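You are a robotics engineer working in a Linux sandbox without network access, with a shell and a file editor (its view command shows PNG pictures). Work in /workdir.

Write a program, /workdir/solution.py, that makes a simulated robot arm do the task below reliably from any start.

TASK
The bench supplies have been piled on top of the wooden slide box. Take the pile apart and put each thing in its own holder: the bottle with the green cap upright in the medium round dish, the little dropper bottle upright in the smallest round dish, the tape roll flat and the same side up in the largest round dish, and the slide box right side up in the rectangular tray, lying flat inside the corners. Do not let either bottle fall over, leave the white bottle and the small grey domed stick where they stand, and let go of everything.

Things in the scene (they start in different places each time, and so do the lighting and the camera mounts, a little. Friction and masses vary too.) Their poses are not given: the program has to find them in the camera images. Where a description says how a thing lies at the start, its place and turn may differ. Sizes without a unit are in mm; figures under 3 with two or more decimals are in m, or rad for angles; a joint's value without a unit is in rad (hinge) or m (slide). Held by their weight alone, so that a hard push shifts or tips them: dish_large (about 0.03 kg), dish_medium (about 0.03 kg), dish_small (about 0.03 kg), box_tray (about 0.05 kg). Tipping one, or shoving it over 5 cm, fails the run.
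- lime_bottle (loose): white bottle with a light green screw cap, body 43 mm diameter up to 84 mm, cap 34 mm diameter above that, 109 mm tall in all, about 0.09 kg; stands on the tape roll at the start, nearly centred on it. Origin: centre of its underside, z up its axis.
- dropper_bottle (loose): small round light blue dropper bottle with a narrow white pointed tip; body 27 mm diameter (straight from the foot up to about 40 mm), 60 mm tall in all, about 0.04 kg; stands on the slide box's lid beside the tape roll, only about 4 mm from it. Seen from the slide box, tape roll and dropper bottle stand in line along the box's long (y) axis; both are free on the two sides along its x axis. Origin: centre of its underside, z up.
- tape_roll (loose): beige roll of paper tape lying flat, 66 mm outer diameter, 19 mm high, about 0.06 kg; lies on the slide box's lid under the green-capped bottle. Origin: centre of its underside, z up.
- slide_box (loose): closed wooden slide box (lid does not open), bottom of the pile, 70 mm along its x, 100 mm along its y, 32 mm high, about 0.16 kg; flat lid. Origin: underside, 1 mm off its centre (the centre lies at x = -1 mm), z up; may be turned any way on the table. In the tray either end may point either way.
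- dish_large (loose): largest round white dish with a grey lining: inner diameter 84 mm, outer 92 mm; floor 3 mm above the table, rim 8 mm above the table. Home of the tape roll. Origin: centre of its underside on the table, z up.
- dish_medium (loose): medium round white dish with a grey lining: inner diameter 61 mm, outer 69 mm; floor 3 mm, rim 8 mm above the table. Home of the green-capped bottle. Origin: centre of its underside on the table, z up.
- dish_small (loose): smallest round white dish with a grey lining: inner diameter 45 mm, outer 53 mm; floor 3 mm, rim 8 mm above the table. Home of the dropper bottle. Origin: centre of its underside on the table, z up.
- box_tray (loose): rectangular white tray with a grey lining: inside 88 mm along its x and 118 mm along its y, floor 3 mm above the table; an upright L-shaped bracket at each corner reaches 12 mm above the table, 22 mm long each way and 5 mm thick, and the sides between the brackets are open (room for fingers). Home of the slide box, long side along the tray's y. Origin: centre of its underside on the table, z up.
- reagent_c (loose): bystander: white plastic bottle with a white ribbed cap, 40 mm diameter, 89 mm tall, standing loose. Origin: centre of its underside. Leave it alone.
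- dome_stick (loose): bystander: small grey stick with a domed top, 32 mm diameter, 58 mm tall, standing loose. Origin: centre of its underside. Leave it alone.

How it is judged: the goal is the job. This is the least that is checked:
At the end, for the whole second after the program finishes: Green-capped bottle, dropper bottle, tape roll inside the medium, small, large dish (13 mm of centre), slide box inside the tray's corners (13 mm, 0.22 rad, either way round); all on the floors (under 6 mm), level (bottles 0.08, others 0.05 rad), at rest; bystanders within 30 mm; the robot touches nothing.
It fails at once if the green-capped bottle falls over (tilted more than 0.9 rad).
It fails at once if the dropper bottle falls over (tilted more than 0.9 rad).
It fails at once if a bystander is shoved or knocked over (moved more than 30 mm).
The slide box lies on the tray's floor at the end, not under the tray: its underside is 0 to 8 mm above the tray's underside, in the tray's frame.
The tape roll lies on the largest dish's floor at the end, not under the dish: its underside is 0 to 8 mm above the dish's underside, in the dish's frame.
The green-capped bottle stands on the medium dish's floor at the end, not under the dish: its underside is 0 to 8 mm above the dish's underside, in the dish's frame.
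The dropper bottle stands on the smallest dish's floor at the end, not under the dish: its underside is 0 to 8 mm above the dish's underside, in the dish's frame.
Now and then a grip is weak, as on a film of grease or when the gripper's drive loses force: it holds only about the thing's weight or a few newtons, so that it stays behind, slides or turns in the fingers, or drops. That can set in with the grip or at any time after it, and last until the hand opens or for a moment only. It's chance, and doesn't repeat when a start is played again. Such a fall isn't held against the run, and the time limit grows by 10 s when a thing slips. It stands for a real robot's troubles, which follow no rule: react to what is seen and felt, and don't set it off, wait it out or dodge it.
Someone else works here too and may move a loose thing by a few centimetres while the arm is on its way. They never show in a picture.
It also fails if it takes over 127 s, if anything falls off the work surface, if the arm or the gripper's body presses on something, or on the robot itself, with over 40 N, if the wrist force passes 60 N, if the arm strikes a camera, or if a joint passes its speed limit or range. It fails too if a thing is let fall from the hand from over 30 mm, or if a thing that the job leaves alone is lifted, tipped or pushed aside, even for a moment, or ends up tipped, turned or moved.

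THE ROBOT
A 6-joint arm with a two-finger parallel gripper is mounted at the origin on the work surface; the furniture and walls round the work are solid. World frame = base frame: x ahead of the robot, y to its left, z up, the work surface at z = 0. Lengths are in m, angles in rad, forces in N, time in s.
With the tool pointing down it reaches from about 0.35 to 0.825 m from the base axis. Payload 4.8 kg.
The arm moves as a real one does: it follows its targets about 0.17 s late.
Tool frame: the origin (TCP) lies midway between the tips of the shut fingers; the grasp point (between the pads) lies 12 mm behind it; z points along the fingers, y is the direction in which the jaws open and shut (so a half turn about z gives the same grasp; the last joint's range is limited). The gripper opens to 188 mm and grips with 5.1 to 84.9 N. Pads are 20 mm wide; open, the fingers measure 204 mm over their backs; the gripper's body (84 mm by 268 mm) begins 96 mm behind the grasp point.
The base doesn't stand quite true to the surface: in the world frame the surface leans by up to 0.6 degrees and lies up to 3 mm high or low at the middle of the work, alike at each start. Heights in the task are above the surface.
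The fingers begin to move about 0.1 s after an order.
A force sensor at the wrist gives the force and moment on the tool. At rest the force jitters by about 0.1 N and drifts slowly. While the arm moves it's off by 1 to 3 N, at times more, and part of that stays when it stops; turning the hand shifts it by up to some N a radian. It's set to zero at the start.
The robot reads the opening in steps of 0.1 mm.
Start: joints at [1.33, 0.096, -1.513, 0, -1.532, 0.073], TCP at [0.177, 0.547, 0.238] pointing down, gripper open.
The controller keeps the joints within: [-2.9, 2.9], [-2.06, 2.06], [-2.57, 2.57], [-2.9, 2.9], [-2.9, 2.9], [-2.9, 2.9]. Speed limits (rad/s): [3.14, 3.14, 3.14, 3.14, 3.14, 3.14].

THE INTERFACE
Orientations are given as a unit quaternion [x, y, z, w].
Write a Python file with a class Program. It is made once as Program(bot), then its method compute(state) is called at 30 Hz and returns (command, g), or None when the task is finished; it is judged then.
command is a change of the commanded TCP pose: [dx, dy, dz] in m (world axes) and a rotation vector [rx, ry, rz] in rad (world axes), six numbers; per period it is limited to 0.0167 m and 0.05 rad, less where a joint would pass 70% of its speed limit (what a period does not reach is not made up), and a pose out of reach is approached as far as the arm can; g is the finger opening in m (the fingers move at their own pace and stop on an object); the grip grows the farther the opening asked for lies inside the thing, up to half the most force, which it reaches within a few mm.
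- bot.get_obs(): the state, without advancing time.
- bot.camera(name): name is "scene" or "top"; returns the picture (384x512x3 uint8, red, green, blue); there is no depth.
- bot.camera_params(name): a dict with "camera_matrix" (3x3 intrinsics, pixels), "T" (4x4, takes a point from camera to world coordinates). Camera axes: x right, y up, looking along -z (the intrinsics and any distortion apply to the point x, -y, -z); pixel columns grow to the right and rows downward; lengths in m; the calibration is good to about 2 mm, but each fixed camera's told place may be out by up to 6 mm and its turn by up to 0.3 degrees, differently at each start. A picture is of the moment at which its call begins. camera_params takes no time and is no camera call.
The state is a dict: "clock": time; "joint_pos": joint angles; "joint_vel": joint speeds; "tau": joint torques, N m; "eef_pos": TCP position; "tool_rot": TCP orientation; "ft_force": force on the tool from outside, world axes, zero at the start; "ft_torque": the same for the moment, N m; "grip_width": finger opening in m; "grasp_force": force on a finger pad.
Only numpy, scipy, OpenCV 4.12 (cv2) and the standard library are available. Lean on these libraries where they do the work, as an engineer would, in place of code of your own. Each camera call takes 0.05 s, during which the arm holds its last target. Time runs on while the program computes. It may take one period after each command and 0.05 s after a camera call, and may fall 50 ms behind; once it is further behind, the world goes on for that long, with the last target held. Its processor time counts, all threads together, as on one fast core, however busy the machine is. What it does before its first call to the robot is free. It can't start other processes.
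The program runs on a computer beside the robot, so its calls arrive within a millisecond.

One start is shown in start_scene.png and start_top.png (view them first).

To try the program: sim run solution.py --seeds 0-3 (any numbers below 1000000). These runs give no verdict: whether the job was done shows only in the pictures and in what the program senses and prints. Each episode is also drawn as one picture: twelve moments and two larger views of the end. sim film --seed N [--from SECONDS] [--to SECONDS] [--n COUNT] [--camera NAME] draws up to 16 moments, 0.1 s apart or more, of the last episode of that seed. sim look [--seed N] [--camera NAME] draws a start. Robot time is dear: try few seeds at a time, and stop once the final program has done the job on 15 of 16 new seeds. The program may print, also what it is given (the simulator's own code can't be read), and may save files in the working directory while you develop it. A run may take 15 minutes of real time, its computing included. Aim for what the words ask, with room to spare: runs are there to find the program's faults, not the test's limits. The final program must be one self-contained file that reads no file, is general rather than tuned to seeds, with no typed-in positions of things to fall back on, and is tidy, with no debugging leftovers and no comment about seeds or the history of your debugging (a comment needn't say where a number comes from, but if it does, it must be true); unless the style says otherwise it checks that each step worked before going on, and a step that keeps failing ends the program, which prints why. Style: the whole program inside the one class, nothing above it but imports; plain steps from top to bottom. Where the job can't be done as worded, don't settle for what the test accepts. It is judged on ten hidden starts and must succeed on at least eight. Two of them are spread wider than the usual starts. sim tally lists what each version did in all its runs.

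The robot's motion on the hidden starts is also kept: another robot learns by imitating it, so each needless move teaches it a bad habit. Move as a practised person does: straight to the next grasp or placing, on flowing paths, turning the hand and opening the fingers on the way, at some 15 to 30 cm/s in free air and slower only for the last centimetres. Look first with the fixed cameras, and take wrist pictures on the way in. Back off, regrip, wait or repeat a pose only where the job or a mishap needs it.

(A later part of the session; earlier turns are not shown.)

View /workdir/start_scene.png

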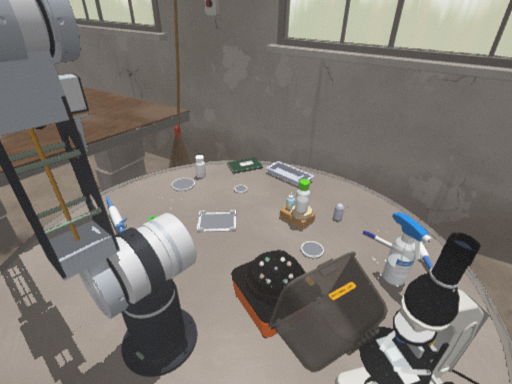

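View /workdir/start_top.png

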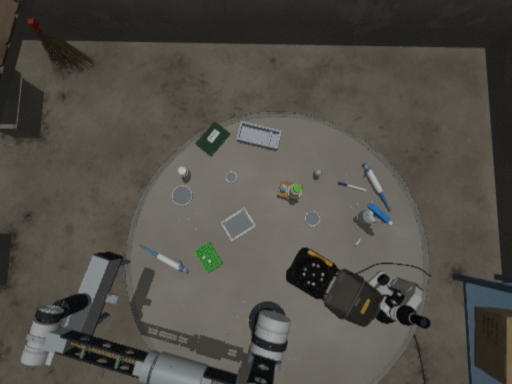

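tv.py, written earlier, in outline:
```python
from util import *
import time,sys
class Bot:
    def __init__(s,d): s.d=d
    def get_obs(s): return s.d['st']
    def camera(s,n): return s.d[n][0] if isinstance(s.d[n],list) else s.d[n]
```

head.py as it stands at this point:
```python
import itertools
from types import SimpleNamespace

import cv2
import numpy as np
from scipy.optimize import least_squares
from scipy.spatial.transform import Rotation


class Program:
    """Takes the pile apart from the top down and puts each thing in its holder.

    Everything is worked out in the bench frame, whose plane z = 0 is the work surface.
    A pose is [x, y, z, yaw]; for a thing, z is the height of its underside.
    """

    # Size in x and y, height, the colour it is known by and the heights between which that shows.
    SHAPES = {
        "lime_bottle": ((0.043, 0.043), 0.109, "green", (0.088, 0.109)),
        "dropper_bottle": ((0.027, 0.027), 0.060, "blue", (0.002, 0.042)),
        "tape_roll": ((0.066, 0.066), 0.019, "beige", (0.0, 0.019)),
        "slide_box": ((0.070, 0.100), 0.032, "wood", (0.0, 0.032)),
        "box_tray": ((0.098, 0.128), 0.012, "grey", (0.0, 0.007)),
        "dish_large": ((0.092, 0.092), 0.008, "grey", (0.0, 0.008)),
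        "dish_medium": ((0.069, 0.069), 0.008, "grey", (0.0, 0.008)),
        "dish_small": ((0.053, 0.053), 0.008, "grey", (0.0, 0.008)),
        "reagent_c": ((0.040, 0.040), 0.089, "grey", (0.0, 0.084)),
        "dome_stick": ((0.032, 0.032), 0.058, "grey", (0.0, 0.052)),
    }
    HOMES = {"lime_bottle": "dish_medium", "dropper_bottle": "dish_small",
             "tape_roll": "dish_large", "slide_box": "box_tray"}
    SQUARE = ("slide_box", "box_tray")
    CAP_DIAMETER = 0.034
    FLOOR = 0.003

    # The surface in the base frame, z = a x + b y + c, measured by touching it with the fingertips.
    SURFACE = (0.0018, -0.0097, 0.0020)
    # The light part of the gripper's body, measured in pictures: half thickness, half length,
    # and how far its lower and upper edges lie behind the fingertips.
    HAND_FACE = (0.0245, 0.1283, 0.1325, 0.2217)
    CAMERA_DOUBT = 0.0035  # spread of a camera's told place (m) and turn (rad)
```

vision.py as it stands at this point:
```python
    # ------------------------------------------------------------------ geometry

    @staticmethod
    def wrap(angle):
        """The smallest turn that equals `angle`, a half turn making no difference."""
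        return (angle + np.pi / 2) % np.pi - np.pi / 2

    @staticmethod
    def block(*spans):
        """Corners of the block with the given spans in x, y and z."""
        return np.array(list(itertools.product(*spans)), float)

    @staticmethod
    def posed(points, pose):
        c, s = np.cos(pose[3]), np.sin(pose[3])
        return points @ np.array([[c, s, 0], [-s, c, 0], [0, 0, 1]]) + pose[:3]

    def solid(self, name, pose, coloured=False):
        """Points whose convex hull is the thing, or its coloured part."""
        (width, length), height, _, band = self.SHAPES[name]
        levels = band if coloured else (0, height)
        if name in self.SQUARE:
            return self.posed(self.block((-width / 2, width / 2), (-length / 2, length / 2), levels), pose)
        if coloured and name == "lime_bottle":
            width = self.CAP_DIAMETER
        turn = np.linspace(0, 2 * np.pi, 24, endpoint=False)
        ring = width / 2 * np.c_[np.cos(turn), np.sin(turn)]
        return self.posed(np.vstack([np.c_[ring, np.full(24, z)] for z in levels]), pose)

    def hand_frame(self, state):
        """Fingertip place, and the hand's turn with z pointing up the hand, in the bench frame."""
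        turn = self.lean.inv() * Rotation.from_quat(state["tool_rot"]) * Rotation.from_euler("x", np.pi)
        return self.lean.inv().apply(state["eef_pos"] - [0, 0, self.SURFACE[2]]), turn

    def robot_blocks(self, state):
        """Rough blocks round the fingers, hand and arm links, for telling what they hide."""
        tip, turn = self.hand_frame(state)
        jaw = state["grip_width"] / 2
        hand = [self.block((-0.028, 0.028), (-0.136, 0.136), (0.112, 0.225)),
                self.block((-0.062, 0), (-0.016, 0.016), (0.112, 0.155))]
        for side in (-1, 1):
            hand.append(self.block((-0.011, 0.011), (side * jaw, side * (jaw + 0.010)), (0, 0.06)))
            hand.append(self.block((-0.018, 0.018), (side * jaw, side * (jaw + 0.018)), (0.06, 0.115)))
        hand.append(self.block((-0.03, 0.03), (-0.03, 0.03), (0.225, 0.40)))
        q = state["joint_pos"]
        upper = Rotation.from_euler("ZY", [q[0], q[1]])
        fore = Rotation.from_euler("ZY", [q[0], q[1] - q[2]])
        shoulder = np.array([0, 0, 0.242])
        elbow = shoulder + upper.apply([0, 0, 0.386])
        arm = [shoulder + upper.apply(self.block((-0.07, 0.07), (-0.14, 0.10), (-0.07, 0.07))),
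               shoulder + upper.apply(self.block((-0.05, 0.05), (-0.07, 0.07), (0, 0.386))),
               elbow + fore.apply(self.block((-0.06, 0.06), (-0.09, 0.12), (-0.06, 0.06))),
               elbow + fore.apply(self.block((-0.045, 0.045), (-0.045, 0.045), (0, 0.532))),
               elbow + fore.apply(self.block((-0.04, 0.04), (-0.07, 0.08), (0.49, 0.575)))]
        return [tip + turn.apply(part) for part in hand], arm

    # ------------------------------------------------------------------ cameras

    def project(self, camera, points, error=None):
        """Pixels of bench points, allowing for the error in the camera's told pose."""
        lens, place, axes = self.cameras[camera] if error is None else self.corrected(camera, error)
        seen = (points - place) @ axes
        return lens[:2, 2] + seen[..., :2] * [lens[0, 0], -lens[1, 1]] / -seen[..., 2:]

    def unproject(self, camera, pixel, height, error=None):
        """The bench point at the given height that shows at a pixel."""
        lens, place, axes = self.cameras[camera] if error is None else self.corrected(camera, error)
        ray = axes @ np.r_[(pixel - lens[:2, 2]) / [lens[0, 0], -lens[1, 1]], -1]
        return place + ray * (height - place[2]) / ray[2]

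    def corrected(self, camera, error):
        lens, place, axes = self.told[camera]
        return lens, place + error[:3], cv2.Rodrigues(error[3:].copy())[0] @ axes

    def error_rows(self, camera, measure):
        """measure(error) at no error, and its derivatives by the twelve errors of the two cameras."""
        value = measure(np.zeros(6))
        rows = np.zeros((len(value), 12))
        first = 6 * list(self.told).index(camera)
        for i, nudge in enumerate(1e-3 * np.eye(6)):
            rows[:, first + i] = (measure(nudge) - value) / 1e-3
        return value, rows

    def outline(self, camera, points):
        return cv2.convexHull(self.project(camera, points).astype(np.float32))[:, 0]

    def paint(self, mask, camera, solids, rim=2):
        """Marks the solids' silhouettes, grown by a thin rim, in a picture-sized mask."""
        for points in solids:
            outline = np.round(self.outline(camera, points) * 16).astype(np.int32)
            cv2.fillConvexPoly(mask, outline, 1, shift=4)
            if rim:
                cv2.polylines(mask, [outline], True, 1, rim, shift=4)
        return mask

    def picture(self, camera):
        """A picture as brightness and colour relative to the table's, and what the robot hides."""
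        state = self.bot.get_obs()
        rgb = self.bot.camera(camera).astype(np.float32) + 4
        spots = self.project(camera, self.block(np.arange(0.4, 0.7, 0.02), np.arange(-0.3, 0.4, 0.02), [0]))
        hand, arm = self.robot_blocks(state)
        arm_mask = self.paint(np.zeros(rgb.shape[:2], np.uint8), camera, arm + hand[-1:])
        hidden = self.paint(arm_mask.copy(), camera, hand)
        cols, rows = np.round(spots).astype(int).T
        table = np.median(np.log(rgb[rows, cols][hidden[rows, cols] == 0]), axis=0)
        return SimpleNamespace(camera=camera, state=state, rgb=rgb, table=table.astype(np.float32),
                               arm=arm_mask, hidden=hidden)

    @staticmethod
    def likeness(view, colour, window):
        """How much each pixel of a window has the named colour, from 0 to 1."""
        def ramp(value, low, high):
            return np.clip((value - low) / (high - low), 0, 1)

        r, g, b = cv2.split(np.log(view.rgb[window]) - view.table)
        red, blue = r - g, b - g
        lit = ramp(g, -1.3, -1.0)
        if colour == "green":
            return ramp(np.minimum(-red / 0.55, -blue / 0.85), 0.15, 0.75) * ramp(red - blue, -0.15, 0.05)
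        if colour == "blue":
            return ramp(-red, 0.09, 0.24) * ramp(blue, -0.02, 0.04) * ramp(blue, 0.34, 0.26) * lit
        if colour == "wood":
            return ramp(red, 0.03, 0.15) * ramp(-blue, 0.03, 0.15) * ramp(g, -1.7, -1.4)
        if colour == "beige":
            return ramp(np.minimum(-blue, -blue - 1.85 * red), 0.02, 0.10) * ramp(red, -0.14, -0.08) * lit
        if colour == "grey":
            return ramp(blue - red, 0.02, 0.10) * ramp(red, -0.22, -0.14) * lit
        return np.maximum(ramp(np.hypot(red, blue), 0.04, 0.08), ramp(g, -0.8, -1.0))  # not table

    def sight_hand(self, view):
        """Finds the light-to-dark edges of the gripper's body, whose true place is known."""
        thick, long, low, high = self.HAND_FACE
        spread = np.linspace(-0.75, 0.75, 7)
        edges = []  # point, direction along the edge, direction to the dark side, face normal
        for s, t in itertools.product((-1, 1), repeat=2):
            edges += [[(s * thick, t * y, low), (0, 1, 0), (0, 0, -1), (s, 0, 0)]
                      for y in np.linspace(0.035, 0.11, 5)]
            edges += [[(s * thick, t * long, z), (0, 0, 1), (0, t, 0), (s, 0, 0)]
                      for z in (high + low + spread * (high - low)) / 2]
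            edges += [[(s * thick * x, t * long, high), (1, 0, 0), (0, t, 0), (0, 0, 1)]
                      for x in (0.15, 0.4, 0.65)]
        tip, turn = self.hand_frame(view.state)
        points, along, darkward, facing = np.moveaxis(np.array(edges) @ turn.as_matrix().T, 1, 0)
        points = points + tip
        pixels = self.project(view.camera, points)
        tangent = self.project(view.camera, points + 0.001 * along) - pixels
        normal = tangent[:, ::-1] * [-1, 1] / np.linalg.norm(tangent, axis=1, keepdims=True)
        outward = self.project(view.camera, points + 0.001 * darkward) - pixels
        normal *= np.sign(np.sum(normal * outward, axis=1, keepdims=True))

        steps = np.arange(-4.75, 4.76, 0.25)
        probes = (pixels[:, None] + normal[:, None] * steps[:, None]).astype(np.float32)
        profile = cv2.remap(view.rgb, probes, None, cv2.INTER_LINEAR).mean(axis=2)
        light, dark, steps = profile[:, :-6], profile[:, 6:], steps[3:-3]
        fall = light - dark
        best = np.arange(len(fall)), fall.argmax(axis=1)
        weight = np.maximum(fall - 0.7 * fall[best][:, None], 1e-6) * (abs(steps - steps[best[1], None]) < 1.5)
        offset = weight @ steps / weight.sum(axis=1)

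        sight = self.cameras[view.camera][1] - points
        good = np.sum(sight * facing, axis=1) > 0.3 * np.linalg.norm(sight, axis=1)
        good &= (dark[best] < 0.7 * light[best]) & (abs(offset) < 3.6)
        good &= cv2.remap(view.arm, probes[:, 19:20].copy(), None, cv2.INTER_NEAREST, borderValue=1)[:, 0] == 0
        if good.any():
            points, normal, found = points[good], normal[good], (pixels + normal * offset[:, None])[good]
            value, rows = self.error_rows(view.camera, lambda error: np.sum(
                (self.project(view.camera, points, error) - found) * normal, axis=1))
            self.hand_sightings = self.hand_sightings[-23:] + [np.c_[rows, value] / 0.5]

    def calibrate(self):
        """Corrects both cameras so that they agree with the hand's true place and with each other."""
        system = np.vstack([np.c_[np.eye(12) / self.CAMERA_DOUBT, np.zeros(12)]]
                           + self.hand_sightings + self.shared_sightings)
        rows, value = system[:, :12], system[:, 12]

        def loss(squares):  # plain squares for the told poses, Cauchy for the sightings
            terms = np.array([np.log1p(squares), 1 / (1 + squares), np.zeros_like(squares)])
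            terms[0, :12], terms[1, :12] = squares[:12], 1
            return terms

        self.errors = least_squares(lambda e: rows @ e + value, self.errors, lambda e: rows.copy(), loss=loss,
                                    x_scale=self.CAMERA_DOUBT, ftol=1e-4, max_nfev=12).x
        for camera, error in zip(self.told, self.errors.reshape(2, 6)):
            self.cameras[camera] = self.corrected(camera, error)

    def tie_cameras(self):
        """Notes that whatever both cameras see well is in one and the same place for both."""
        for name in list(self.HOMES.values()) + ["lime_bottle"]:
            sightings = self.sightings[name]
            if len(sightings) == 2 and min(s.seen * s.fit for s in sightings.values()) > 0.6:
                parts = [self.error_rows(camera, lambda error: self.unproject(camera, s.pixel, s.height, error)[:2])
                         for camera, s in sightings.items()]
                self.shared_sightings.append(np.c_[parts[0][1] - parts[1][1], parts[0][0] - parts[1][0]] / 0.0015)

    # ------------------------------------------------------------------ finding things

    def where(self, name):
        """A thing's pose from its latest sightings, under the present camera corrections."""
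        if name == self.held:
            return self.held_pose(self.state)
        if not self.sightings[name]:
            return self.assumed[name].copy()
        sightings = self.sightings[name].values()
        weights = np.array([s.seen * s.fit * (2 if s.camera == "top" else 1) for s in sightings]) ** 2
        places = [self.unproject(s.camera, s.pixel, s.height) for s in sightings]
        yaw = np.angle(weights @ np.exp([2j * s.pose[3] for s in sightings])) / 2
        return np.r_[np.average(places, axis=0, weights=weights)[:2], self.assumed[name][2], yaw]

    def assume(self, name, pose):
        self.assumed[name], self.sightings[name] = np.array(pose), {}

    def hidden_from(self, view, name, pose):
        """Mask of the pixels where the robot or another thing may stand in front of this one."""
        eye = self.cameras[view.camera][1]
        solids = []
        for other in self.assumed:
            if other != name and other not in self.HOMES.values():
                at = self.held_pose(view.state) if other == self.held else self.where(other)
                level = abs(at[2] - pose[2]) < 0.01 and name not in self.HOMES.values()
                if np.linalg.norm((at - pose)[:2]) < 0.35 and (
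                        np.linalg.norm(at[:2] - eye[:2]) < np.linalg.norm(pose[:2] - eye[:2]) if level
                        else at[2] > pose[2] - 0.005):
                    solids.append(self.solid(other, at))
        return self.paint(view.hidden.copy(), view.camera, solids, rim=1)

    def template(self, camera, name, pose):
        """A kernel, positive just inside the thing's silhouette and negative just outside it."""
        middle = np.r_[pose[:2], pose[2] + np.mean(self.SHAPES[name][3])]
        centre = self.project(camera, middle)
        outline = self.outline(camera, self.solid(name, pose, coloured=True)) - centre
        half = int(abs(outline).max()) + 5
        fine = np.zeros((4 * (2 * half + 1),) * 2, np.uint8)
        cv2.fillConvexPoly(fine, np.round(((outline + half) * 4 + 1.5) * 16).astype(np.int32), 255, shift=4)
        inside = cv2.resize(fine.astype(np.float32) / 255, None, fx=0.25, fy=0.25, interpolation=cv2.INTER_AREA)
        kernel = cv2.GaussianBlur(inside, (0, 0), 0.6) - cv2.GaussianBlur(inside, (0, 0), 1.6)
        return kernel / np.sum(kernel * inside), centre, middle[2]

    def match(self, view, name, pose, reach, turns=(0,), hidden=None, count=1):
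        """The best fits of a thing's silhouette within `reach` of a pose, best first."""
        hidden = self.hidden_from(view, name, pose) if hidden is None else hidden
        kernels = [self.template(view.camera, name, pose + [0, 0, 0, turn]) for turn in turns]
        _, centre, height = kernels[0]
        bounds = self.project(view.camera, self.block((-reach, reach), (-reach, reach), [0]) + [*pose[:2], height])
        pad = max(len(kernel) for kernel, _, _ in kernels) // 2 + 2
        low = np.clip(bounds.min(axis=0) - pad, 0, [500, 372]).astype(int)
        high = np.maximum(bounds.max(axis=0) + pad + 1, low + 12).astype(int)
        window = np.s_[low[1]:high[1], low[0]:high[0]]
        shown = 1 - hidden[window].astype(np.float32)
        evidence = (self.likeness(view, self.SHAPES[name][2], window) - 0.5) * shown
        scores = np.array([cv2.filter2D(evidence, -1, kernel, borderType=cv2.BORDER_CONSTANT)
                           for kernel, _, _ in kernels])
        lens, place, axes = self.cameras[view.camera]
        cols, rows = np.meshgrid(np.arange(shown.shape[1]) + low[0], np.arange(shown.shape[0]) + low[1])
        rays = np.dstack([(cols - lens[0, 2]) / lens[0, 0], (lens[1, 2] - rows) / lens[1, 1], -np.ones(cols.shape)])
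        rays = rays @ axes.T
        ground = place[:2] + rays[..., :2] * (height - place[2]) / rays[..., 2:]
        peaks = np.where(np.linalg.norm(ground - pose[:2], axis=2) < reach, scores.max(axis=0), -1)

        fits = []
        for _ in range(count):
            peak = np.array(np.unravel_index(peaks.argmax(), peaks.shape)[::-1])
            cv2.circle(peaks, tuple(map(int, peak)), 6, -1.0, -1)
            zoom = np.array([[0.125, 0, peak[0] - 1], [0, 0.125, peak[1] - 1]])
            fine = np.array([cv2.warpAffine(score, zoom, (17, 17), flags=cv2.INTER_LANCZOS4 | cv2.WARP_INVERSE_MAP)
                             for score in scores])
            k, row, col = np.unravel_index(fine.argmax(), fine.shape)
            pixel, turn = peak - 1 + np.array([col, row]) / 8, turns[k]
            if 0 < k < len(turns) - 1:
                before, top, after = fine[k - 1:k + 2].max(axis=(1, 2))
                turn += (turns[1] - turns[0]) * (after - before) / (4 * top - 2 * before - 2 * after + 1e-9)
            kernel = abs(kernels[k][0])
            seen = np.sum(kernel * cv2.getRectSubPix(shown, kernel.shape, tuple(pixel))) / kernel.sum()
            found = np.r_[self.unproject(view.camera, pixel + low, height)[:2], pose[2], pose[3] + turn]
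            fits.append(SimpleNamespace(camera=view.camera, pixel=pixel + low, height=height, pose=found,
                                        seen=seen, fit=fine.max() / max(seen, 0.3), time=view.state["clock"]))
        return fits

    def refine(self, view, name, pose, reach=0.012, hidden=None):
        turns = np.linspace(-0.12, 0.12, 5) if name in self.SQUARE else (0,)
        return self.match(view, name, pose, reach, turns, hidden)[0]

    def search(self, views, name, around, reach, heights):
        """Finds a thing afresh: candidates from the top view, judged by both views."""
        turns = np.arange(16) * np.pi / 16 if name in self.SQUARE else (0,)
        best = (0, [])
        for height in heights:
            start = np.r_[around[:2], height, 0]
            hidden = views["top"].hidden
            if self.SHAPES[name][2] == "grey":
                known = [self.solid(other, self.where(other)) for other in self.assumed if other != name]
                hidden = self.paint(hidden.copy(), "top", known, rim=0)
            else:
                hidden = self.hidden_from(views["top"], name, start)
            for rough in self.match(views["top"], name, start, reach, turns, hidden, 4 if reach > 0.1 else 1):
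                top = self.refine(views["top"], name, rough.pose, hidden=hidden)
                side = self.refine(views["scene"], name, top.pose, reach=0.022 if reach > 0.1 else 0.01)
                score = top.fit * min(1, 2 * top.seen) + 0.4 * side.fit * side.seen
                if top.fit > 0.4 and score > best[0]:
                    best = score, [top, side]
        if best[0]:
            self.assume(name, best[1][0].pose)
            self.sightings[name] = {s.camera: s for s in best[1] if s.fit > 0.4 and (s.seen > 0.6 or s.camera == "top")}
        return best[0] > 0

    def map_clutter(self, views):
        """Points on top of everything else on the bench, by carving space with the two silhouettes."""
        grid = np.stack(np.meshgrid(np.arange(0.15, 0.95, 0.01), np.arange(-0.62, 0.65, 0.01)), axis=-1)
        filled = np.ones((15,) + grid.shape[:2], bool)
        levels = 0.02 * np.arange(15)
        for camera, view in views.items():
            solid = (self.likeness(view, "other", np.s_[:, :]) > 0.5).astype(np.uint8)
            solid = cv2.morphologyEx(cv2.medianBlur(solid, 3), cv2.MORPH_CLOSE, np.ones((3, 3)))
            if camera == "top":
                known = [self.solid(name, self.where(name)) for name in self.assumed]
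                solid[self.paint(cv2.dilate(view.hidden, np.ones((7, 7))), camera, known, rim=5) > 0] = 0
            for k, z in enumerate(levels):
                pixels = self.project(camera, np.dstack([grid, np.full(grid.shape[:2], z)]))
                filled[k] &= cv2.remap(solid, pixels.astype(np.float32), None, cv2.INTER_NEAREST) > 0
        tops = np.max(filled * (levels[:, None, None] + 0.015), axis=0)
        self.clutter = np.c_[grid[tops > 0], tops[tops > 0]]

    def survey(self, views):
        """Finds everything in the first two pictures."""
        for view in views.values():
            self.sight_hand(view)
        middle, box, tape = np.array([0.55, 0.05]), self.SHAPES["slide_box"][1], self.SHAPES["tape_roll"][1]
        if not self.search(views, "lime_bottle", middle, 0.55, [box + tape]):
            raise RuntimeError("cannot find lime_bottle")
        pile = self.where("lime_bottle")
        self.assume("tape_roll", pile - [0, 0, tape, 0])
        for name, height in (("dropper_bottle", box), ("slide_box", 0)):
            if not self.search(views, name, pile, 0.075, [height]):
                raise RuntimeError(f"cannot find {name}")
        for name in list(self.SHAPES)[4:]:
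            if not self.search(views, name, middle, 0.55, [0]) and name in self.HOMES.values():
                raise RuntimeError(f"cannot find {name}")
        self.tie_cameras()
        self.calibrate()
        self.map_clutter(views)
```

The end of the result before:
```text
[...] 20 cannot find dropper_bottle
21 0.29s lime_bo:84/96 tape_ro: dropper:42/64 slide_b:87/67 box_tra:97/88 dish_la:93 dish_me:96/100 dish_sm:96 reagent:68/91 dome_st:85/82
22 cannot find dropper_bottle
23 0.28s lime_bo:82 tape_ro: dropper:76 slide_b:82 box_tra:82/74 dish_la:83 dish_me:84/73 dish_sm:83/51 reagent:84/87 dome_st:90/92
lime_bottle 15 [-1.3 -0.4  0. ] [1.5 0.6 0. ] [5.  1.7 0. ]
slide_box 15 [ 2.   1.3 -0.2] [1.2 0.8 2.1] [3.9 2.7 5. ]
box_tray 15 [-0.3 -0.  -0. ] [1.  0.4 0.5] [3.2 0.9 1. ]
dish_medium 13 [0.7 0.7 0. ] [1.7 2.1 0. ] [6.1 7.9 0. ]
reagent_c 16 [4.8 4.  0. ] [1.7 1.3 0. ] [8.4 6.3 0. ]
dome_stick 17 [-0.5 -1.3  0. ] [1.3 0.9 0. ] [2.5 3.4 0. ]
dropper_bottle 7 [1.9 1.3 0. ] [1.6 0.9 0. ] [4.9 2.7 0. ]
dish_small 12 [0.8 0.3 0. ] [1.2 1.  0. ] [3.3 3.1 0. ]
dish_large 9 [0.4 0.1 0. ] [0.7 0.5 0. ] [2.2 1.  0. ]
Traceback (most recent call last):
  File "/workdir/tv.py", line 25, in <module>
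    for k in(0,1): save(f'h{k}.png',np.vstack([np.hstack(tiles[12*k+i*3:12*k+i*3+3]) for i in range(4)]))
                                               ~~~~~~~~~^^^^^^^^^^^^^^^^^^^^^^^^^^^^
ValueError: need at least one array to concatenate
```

```bash
cd /workdir; cat > t2.py <<'E'
from tv import *
pics=pickle.load(open('data/exp1.pkl','rb'))[1]
ims=[]
for cam in('scene','top'):
  for k in(0,1,3,4,5,8):
    P=Program(Bot(pics[k]));v=P.picture(cam);im=pics[k][cam].copy()
    im[v.hidden>0,0]=np.minimum(im[v.hidden>0,0].astype(int)+80,255);ims.append(im)
save('h.png',np.vstack([np.hstack(ims[i*3:i*3+3]) for i in range(4)]))
rows=[]
for s in (0,2,3,6,13,15,16,20):
    P=Program(Bot(load(s)));V={c:P.picture(c) for c in('scene','top')}
    P.search(V,'lime_bottle',np.array([.55,.05]),.55,[.051]);r=[]
    for c in V:
        u=P.project(c,P.where('lime_bottle')[:3]).astype(int);w=np.s_[u[1]-22:u[1]+18,u[0]-22:u[0]+22]
        r+=[V[c].rgb[w].clip(0,255),np.dstack([P.likeness(V[c],k,w) for k in('wood','beige','blue')])*255]
    rows.append(np.hstack(r))
save('h2.png',cv2.resize(np.hstack([np.vstack(rows[:4]),np.vstack(rows[4:])]).astype(np.uint8),None,fx=5,fy=5,interpolation=0))
E
python3 t2.py
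```

View /workdir/h.png

View /workdir/h2.png

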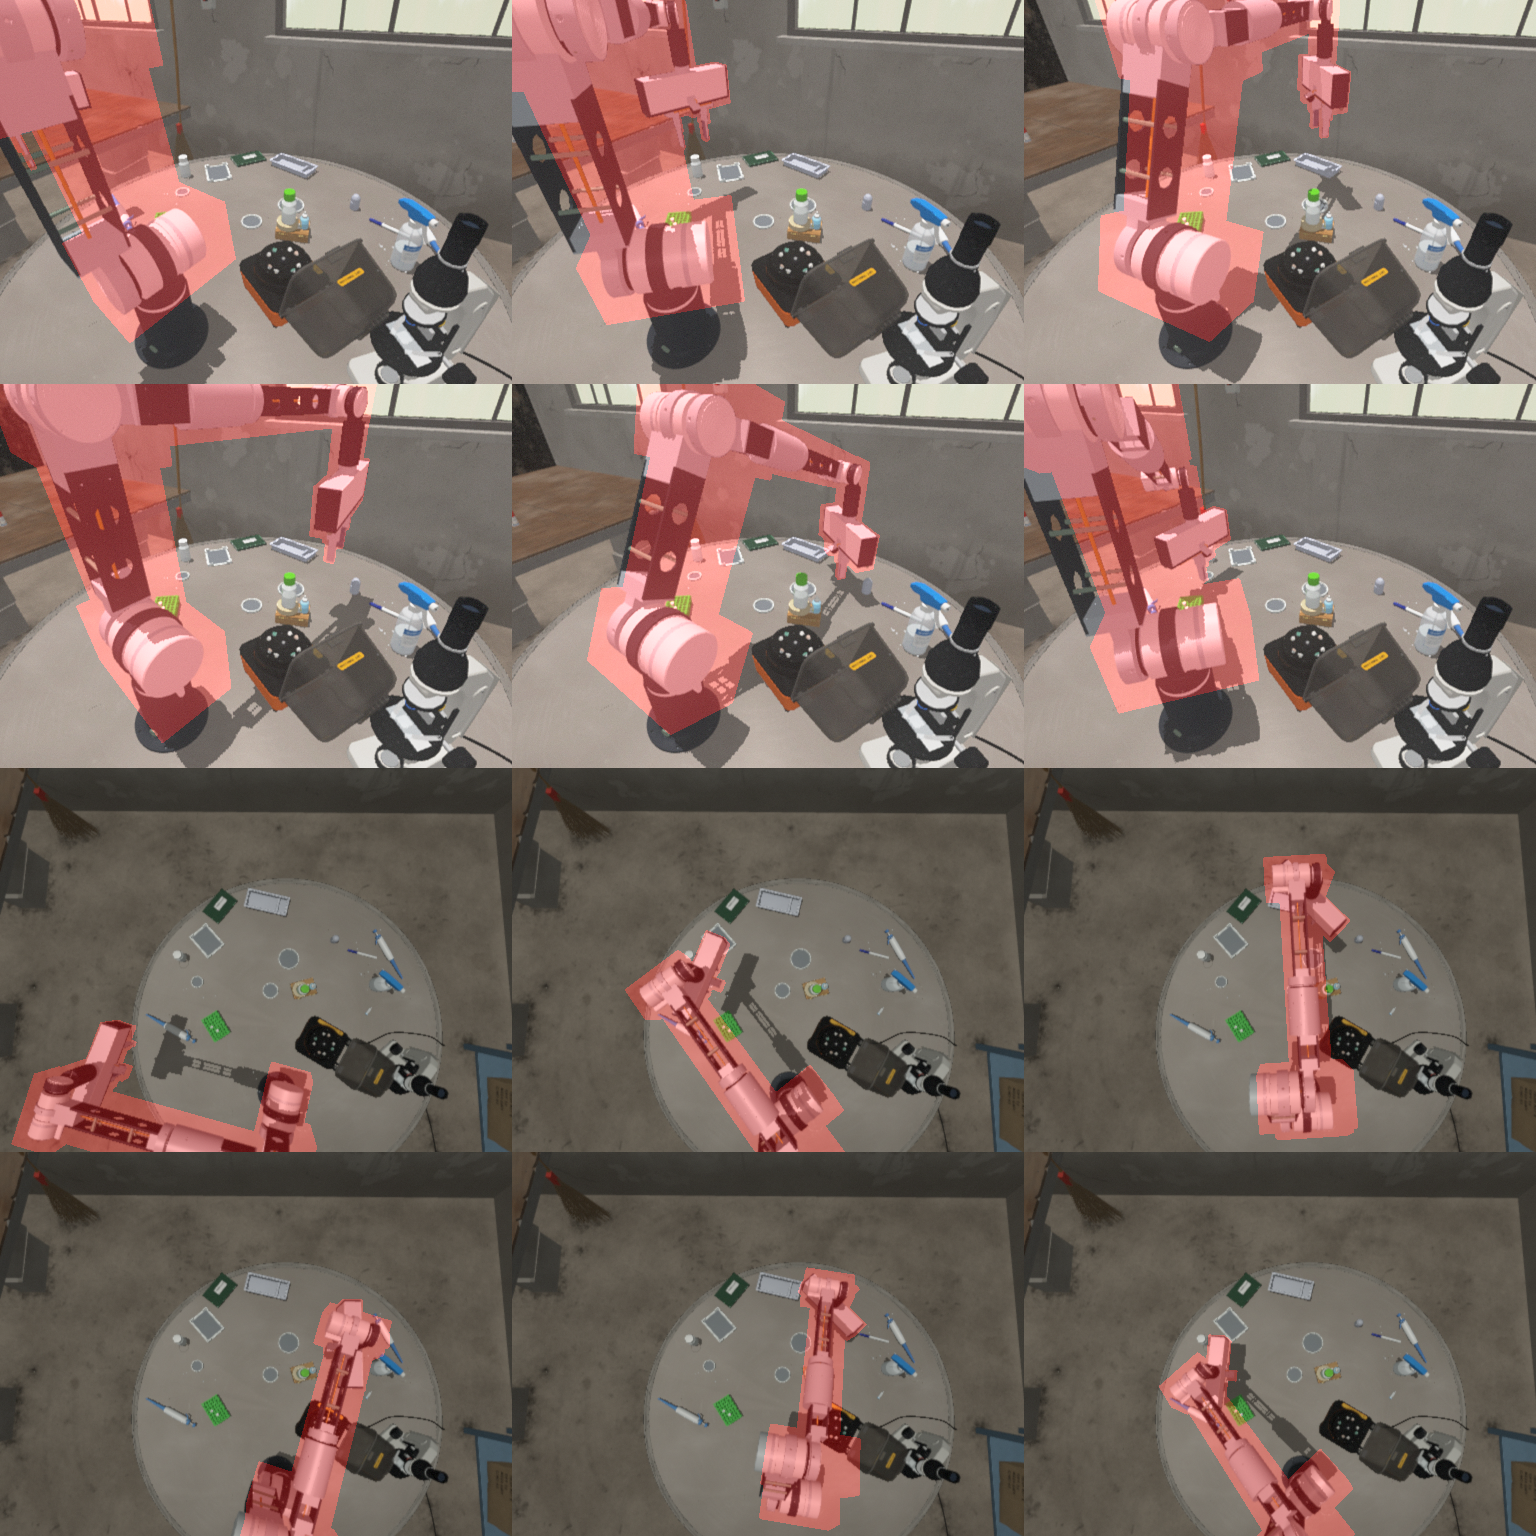

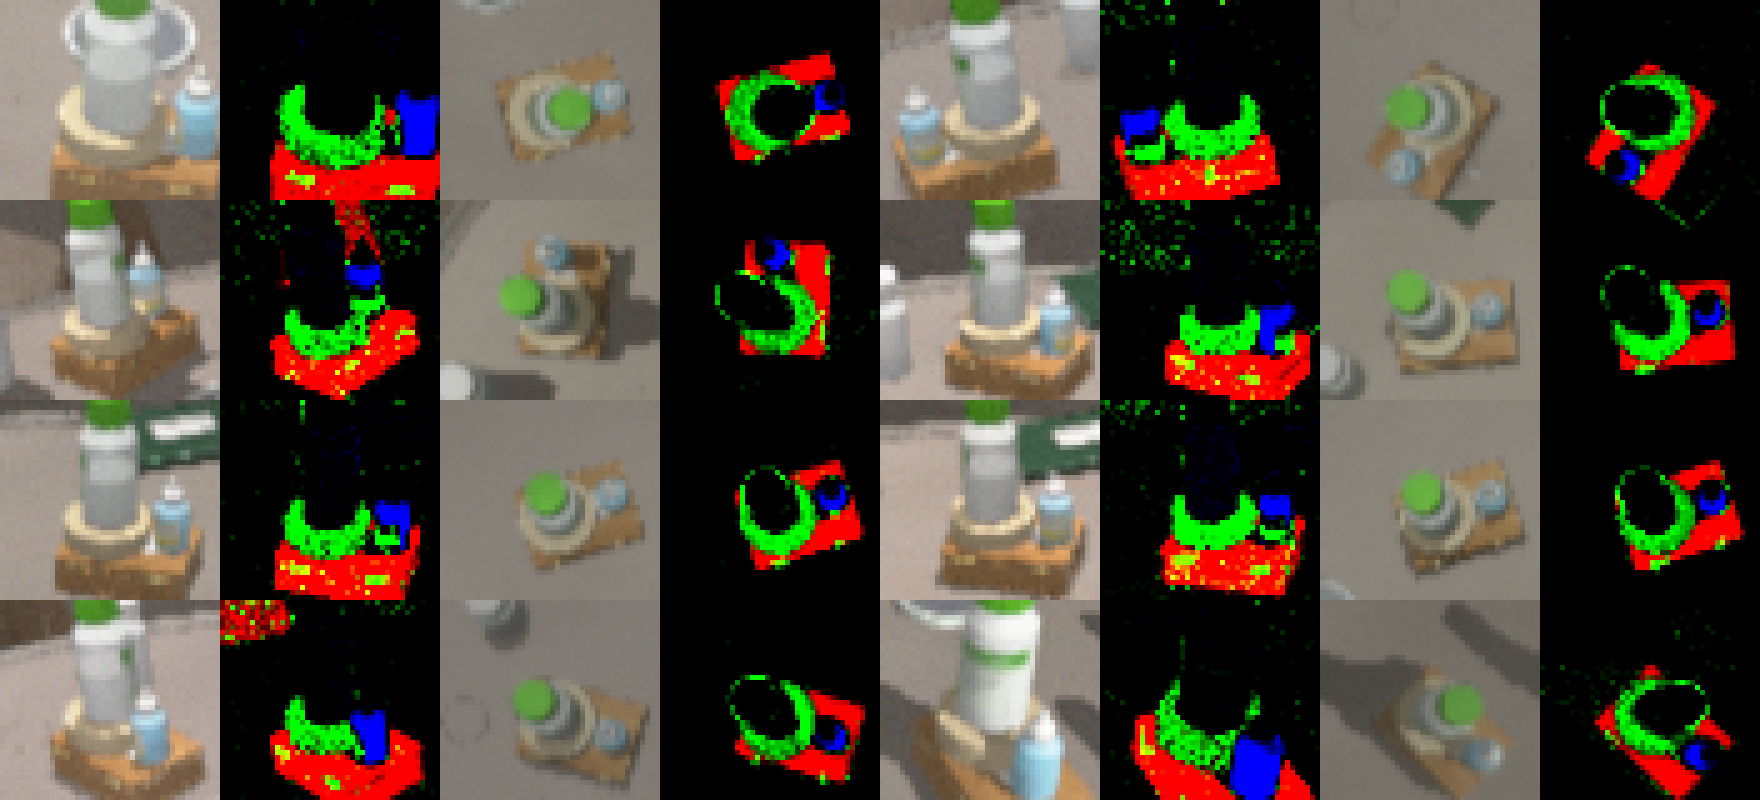

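```bash
cd /workdir; python3 - <<'E'
h=open('head.py').read()
a=h.index("    # Size in x and y");b=h.index("    HOMES")
h=h[:a]+'''    # Size in x and y, height, the colour it is known by, and (width, height) rings of the coloured part.
    SHAPES = {
        "lime_bottle": ((0.043, 0.043), 0.109, "green", [(0.034, 0.088), (0.034, 0.109)]),
        "dropper_bottle": ((0.027, 0.027), 0.060, "blue", [(0.027, 0), (0.027, 0.040), (0.012, 0.048)]),
        "tape_roll": ((0.066, 0.066), 0.019, "beige", [(0.066, 0), (0.066, 0.019)]),
        "slide_box": ((0.070, 0.100), 0.032, "wood", [(0.070, 0), (0.070, 0.032)]),
        "box_tray": ((0.098, 0.128), 0.012, "grey", [(0.098, 0), (0.098, 0.007)]),
        "dish_large": ((0.092, 0.092), 0.008, "grey", [(0.092, 0), (0.092, 0.008)]),
        "dish_medium": ((0.069, 0.069), 0.008, "grey", [(0.069, 0), (0.069, 0.008)]),
        "dish_small": ((0.053, 0.053), 0.008, "grey", [(0.053, 0), (0.053, 0.008)]),
        "reagent_c": ((0.040, 0.040), 0.089, "grey", [(0.040, 0), (0.040, 0.066), (0.034, 0.089)]),
        "dome_stick": ((0.032, 0.032), 0.058, "grey", [(0.032, 0), (0.032, 0.045), (0.018, 0.056)]),
    }
'''+h[b:].replace("    CAP_DIAMETER = 0.034\n","")
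open('head.py','w').write(h)
v=open('vision.py').read()
a=v.index("        (width, length), height, _, band");b=v.index("    def hand_frame")
v=v[:a]+'''        (width, length), height, _, rings = self.SHAPES[name]
        if name in self.SQUARE:
            section = self.block((-0.5, 0.5), (-0.5 * length / width, 0.5 * length / width))
        else:
            turn = np.linspace(0, 2 * np.pi, 24, endpoint=False)
            section = 0.5 * np.c_[np.cos(turn), np.sin(turn)]
        rings = rings if coloured else [(width, 0), (width, height)]
        return self.posed(np.vstack([np.c_[size * section, np.full(len(section), z)] for size, z in rings]), pose)

'''+v[b:]
v=v.replace("np.mean(self.SHAPES[name][3])]","np.mean(self.SHAPES[name][3], axis=0)[1]]")
v=v.replace("""            return ramp(-red, 0.09, 0.24) * ramp(blue, -0.02, 0.04) * ramp(blue, 0.34, 0.26) * lit""","""            paleness = 0.55 * ramp(-red, 0.0, 0.07) + 0.45 * ramp(-red, 0.09, 0.2)
            return paleness * ramp(blue, -0.25, -0.12) * ramp(blue, 0.34, 0.26) * lit""")
v=v.replace("self.block((-0.07, 0.07), (-0.14, 0.10), (-0.07, 0.07))","self.block((-0.055, 0.055), (-0.09, 0.10), (-0.055, 0.055))").replace("self.block((-0.05, 0.05), (-0.07, 0.07), (0, 0.386))","self.block((-0.04, 0.04), (0.02, 0.125), (0, 0.386))").replace("(-0.06, 0.06), (-0.09, 0.12), (-0.06, 0.06)","(-0.055, 0.055), (-0.04, 0.14), (-0.055, 0.055)")
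v=v.replace("""                top = self.refine(views["top"], name, rough.pose, hidden=hidden)""","""                top = self.refine(views["top"], name, rough.pose, hidden=hidden if grey else None)""").replace("""            if self.SHAPES[name][2] == "grey":
""","""            if grey:
""").replace("""        best = (0, [])
""","""        grey, best = self.SHAPES[name][2] == "grey", (0, [])
""")
open('vision.py','w').write(v)
E
export OMP_NUM_THREADS=1 OPENBLAS_NUM_THREADS=1; python3 tv.py; python3 t2.py; python3 -c "
import cv2,numpy as np;cv2.imwrite('h.png',cv2.imread('h.png')[:768])"
```

View /workdir/h.png

View /workdir/h1.png

```text
0 0.31s lime_bo:83/96 tape_ro: dropper:69/70 slide_b:83/92 box_tra:93/89 dish_la:92 dish_me:95/94 dish_sm:93/95 reagent:78/91 dome_st:91/100
1 0.30s lime_bo:80/95 tape_ro: dropper:78/71 slide_b:90/92 box_tra:92/84 dish_la:94/89 dish_me:96/88 dish_sm:94/91 reagent:86/90 dome_st:96/99
2 0.29s lime_bo:84/95 tape_ro: dropper:61 slide_b:83/91 box_tra:95/73 dish_la:95/96 dish_me:95/96 dish_sm:97/97 reagent:82/89 dome_st:99/99
3 0.30s lime_bo:83/101 tape_ro: dropper:66/58 slide_b:88/88 box_tra:82/82 dish_la:87/90 dish_me:88/85 dish_sm:86/85 reagent:76/94 dome_st:95/81
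4 0.29s lime_bo:81/94 tape_ro: dropper:66/67 slide_b:83/85 box_tra:94/87 dish_la:94/95 dish_me:98 dish_sm:98/96 reagent:86/94 dome_st:88/98
5 0.29s lime_bo:82/98 tape_ro: dropper:73/45 slide_b:87/92 box_tra:98/88 dish_la:99/72 dish_me:100/100 dish_sm:99/101 reagent:86/92 dome_st:91/98
6 0.29s lime_bo:79/93 tape_ro: dropper:65/70 slide_b:81/90 box_tra:82/87 dish_la:86/68 dish_me:88/90 dish_sm:87/93 reagent:67 dome_st:91/98
7 0.30s lime_bo:84/100 tape_ro: dropper:65/66 slide_b:93/89 box_tra:92/55 dish_la:95/96 dish_me:96/98 dish_sm:95/96 reagent:83/91 dome_st:96/98
8 0.29s lime_bo:79/96 tape_ro: dropper:66/62 slide_b:84/85 box_tra:95/79 dish_la:98/47 dish_me:100/83 dish_sm:99/83 reagent:90/93 dome_st:88/99
9 0.28s lime_bo:86/96 tape_ro: dropper:61 slide_b:93/94 box_tra:95/89 dish_la:91/95 dish_me:93/94 dish_sm:96/95 reagent:85/93 dome_st:95/98
10 0.28s lime_bo:74/97 tape_ro: dropper:65 slide_b:84/87 box_tra:83 dish_la:88/86 dish_me:85/86 dish_sm:82/83 reagent:75/94 dome_st:97/99
11 0.28s lime_bo:82/96 tape_ro: dropper:71/73 slide_b:85/88 box_tra:92/81 dish_la:93/90 dish_me:95/88 dish_sm:93/86 reagent:88 dome_st:95/97
12 0.28s lime_bo:83/94 tape_ro: dropper:66/75 slide_b:87/89 box_tra:88/88 dish_la:92/92 dish_me:92 dish_sm:93/96 reagent:81/90 dome_st:98/100
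13 0.29s lime_bo:81/98 tape_ro: dropper:61/50 slide_b:84 box_tra:72/74 dish_la:77/65 dish_me:78/78 dish_sm:77/79 reagent:63/91 dome_st:93/97
14 0.30s lime_bo:87/99 tape_ro: dropper:75/78 slide_b:88/90 box_tra:85/80 dish_la:90/85 dish_me:90/85 dish_sm:88/83 reagent:78/88 dome_st:91/97
15 0.30s lime_bo:81/100 tape_ro: dropper:53/48 slide_b:80/92 box_tra:94/87 dish_la:91/96 dish_me:92/93 dish_sm:92/95 reagent:70/93 dome_st:85/99
16 0.29s lime_bo:81/101 tape_ro: dropper:64/45 slide_b:90/85 box_tra:95/86 dish_la:95/94 dish_me:96 dish_sm:95/97 reagent:89/92 dome_st:97/98
17 0.29s lime_bo:79/93 tape_ro: dropper:70 slide_b:86/93 box_tra:97/84 dish_la:91/83 dish_me:94/67 dish_sm:95/78 reagent:84/93 dome_st:94/97
18 0.29s lime_bo:83/100 tape_ro: dropper:67/77 slide_b:86/83 box_tra:96/88 dish_la:96/94 dish_me:96/94 dish_sm:94/88 reagent:86/91 dome_st:95/96
19 0.29s lime_bo:78/99 tape_ro: dropper:69 slide_b:86/90 box_tra:97/90 dish_la:94/87 dish_me:97/97 dish_sm:98/101 reagent:71/94 dome_st:90/45
20 0.29s lime_bo:78/97 tape_ro: dropper:66/84 slide_b:84/90 box_tra:96/88 dish_la:94/96 dish_me:95/94 dish_sm:97/98 reagent:90/90 dome_st:94/99
21 0.28s lime_bo:84/96 tape_ro: dropper:68/76 slide_b:88/68 box_tra:97/89 dish_la:93/99 dish_me:96/100 dish_sm:96/96 reagent:73/94 dome_st:92/90
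22 0.29s lime_bo:82/101 tape_ro: dropper:63/45 slide_b:88/80 box_tra:98/88 dish_la:94/99 dish_me:98/95 dish_sm:99 reagent:90/92 dome_st:94/96
23 0.29s lime_bo:82/96 tape_ro: dropper:71 slide_b:88/91 box_tra:82/74 dish_la:83/76 dish_me:84/73 dish_sm:83/51 reagent:89/90 dome_st:96/97
lime_bottle 24 [-1.3 -0.6  0. ] [1.4 0.5 0. ] [5.6 1.7 0. ]
dropper_bottle 18 [2.7 1.2 0. ] [1.7 1.4 0. ] [5.3 4.3 0. ]
slide_box 23 [1.7 1.3 0.2] [1.4 1.  2. ] [7.3 3.5 4.8]
box_tray 23 [-0.3 -0.2  0.1] [1.  0.5 0.5] [2.7 1.4 1.3]
dish_medium 21 [ 0.2 -0.   0. ] [0.4 0.4 0. ] [1.  0.9 0. ]
dish_small 23 [0.6 0.3 0. ] [0.6 0.7 0. ] [2.  1.6 0. ]
reagent_c 22 [1.2 0.6 0. ] [1.4 1.3 0. ] [3.6 2.9 0. ]
dome_stick 24 [0.4 0.1 0. ] [1.3 0.8 0. ] [2.8 1.6 0. ]
dish_large 23 [0.5 0.3 0. ] [0.7 0.7 0. ] [2.5 1.6 0. ]
```

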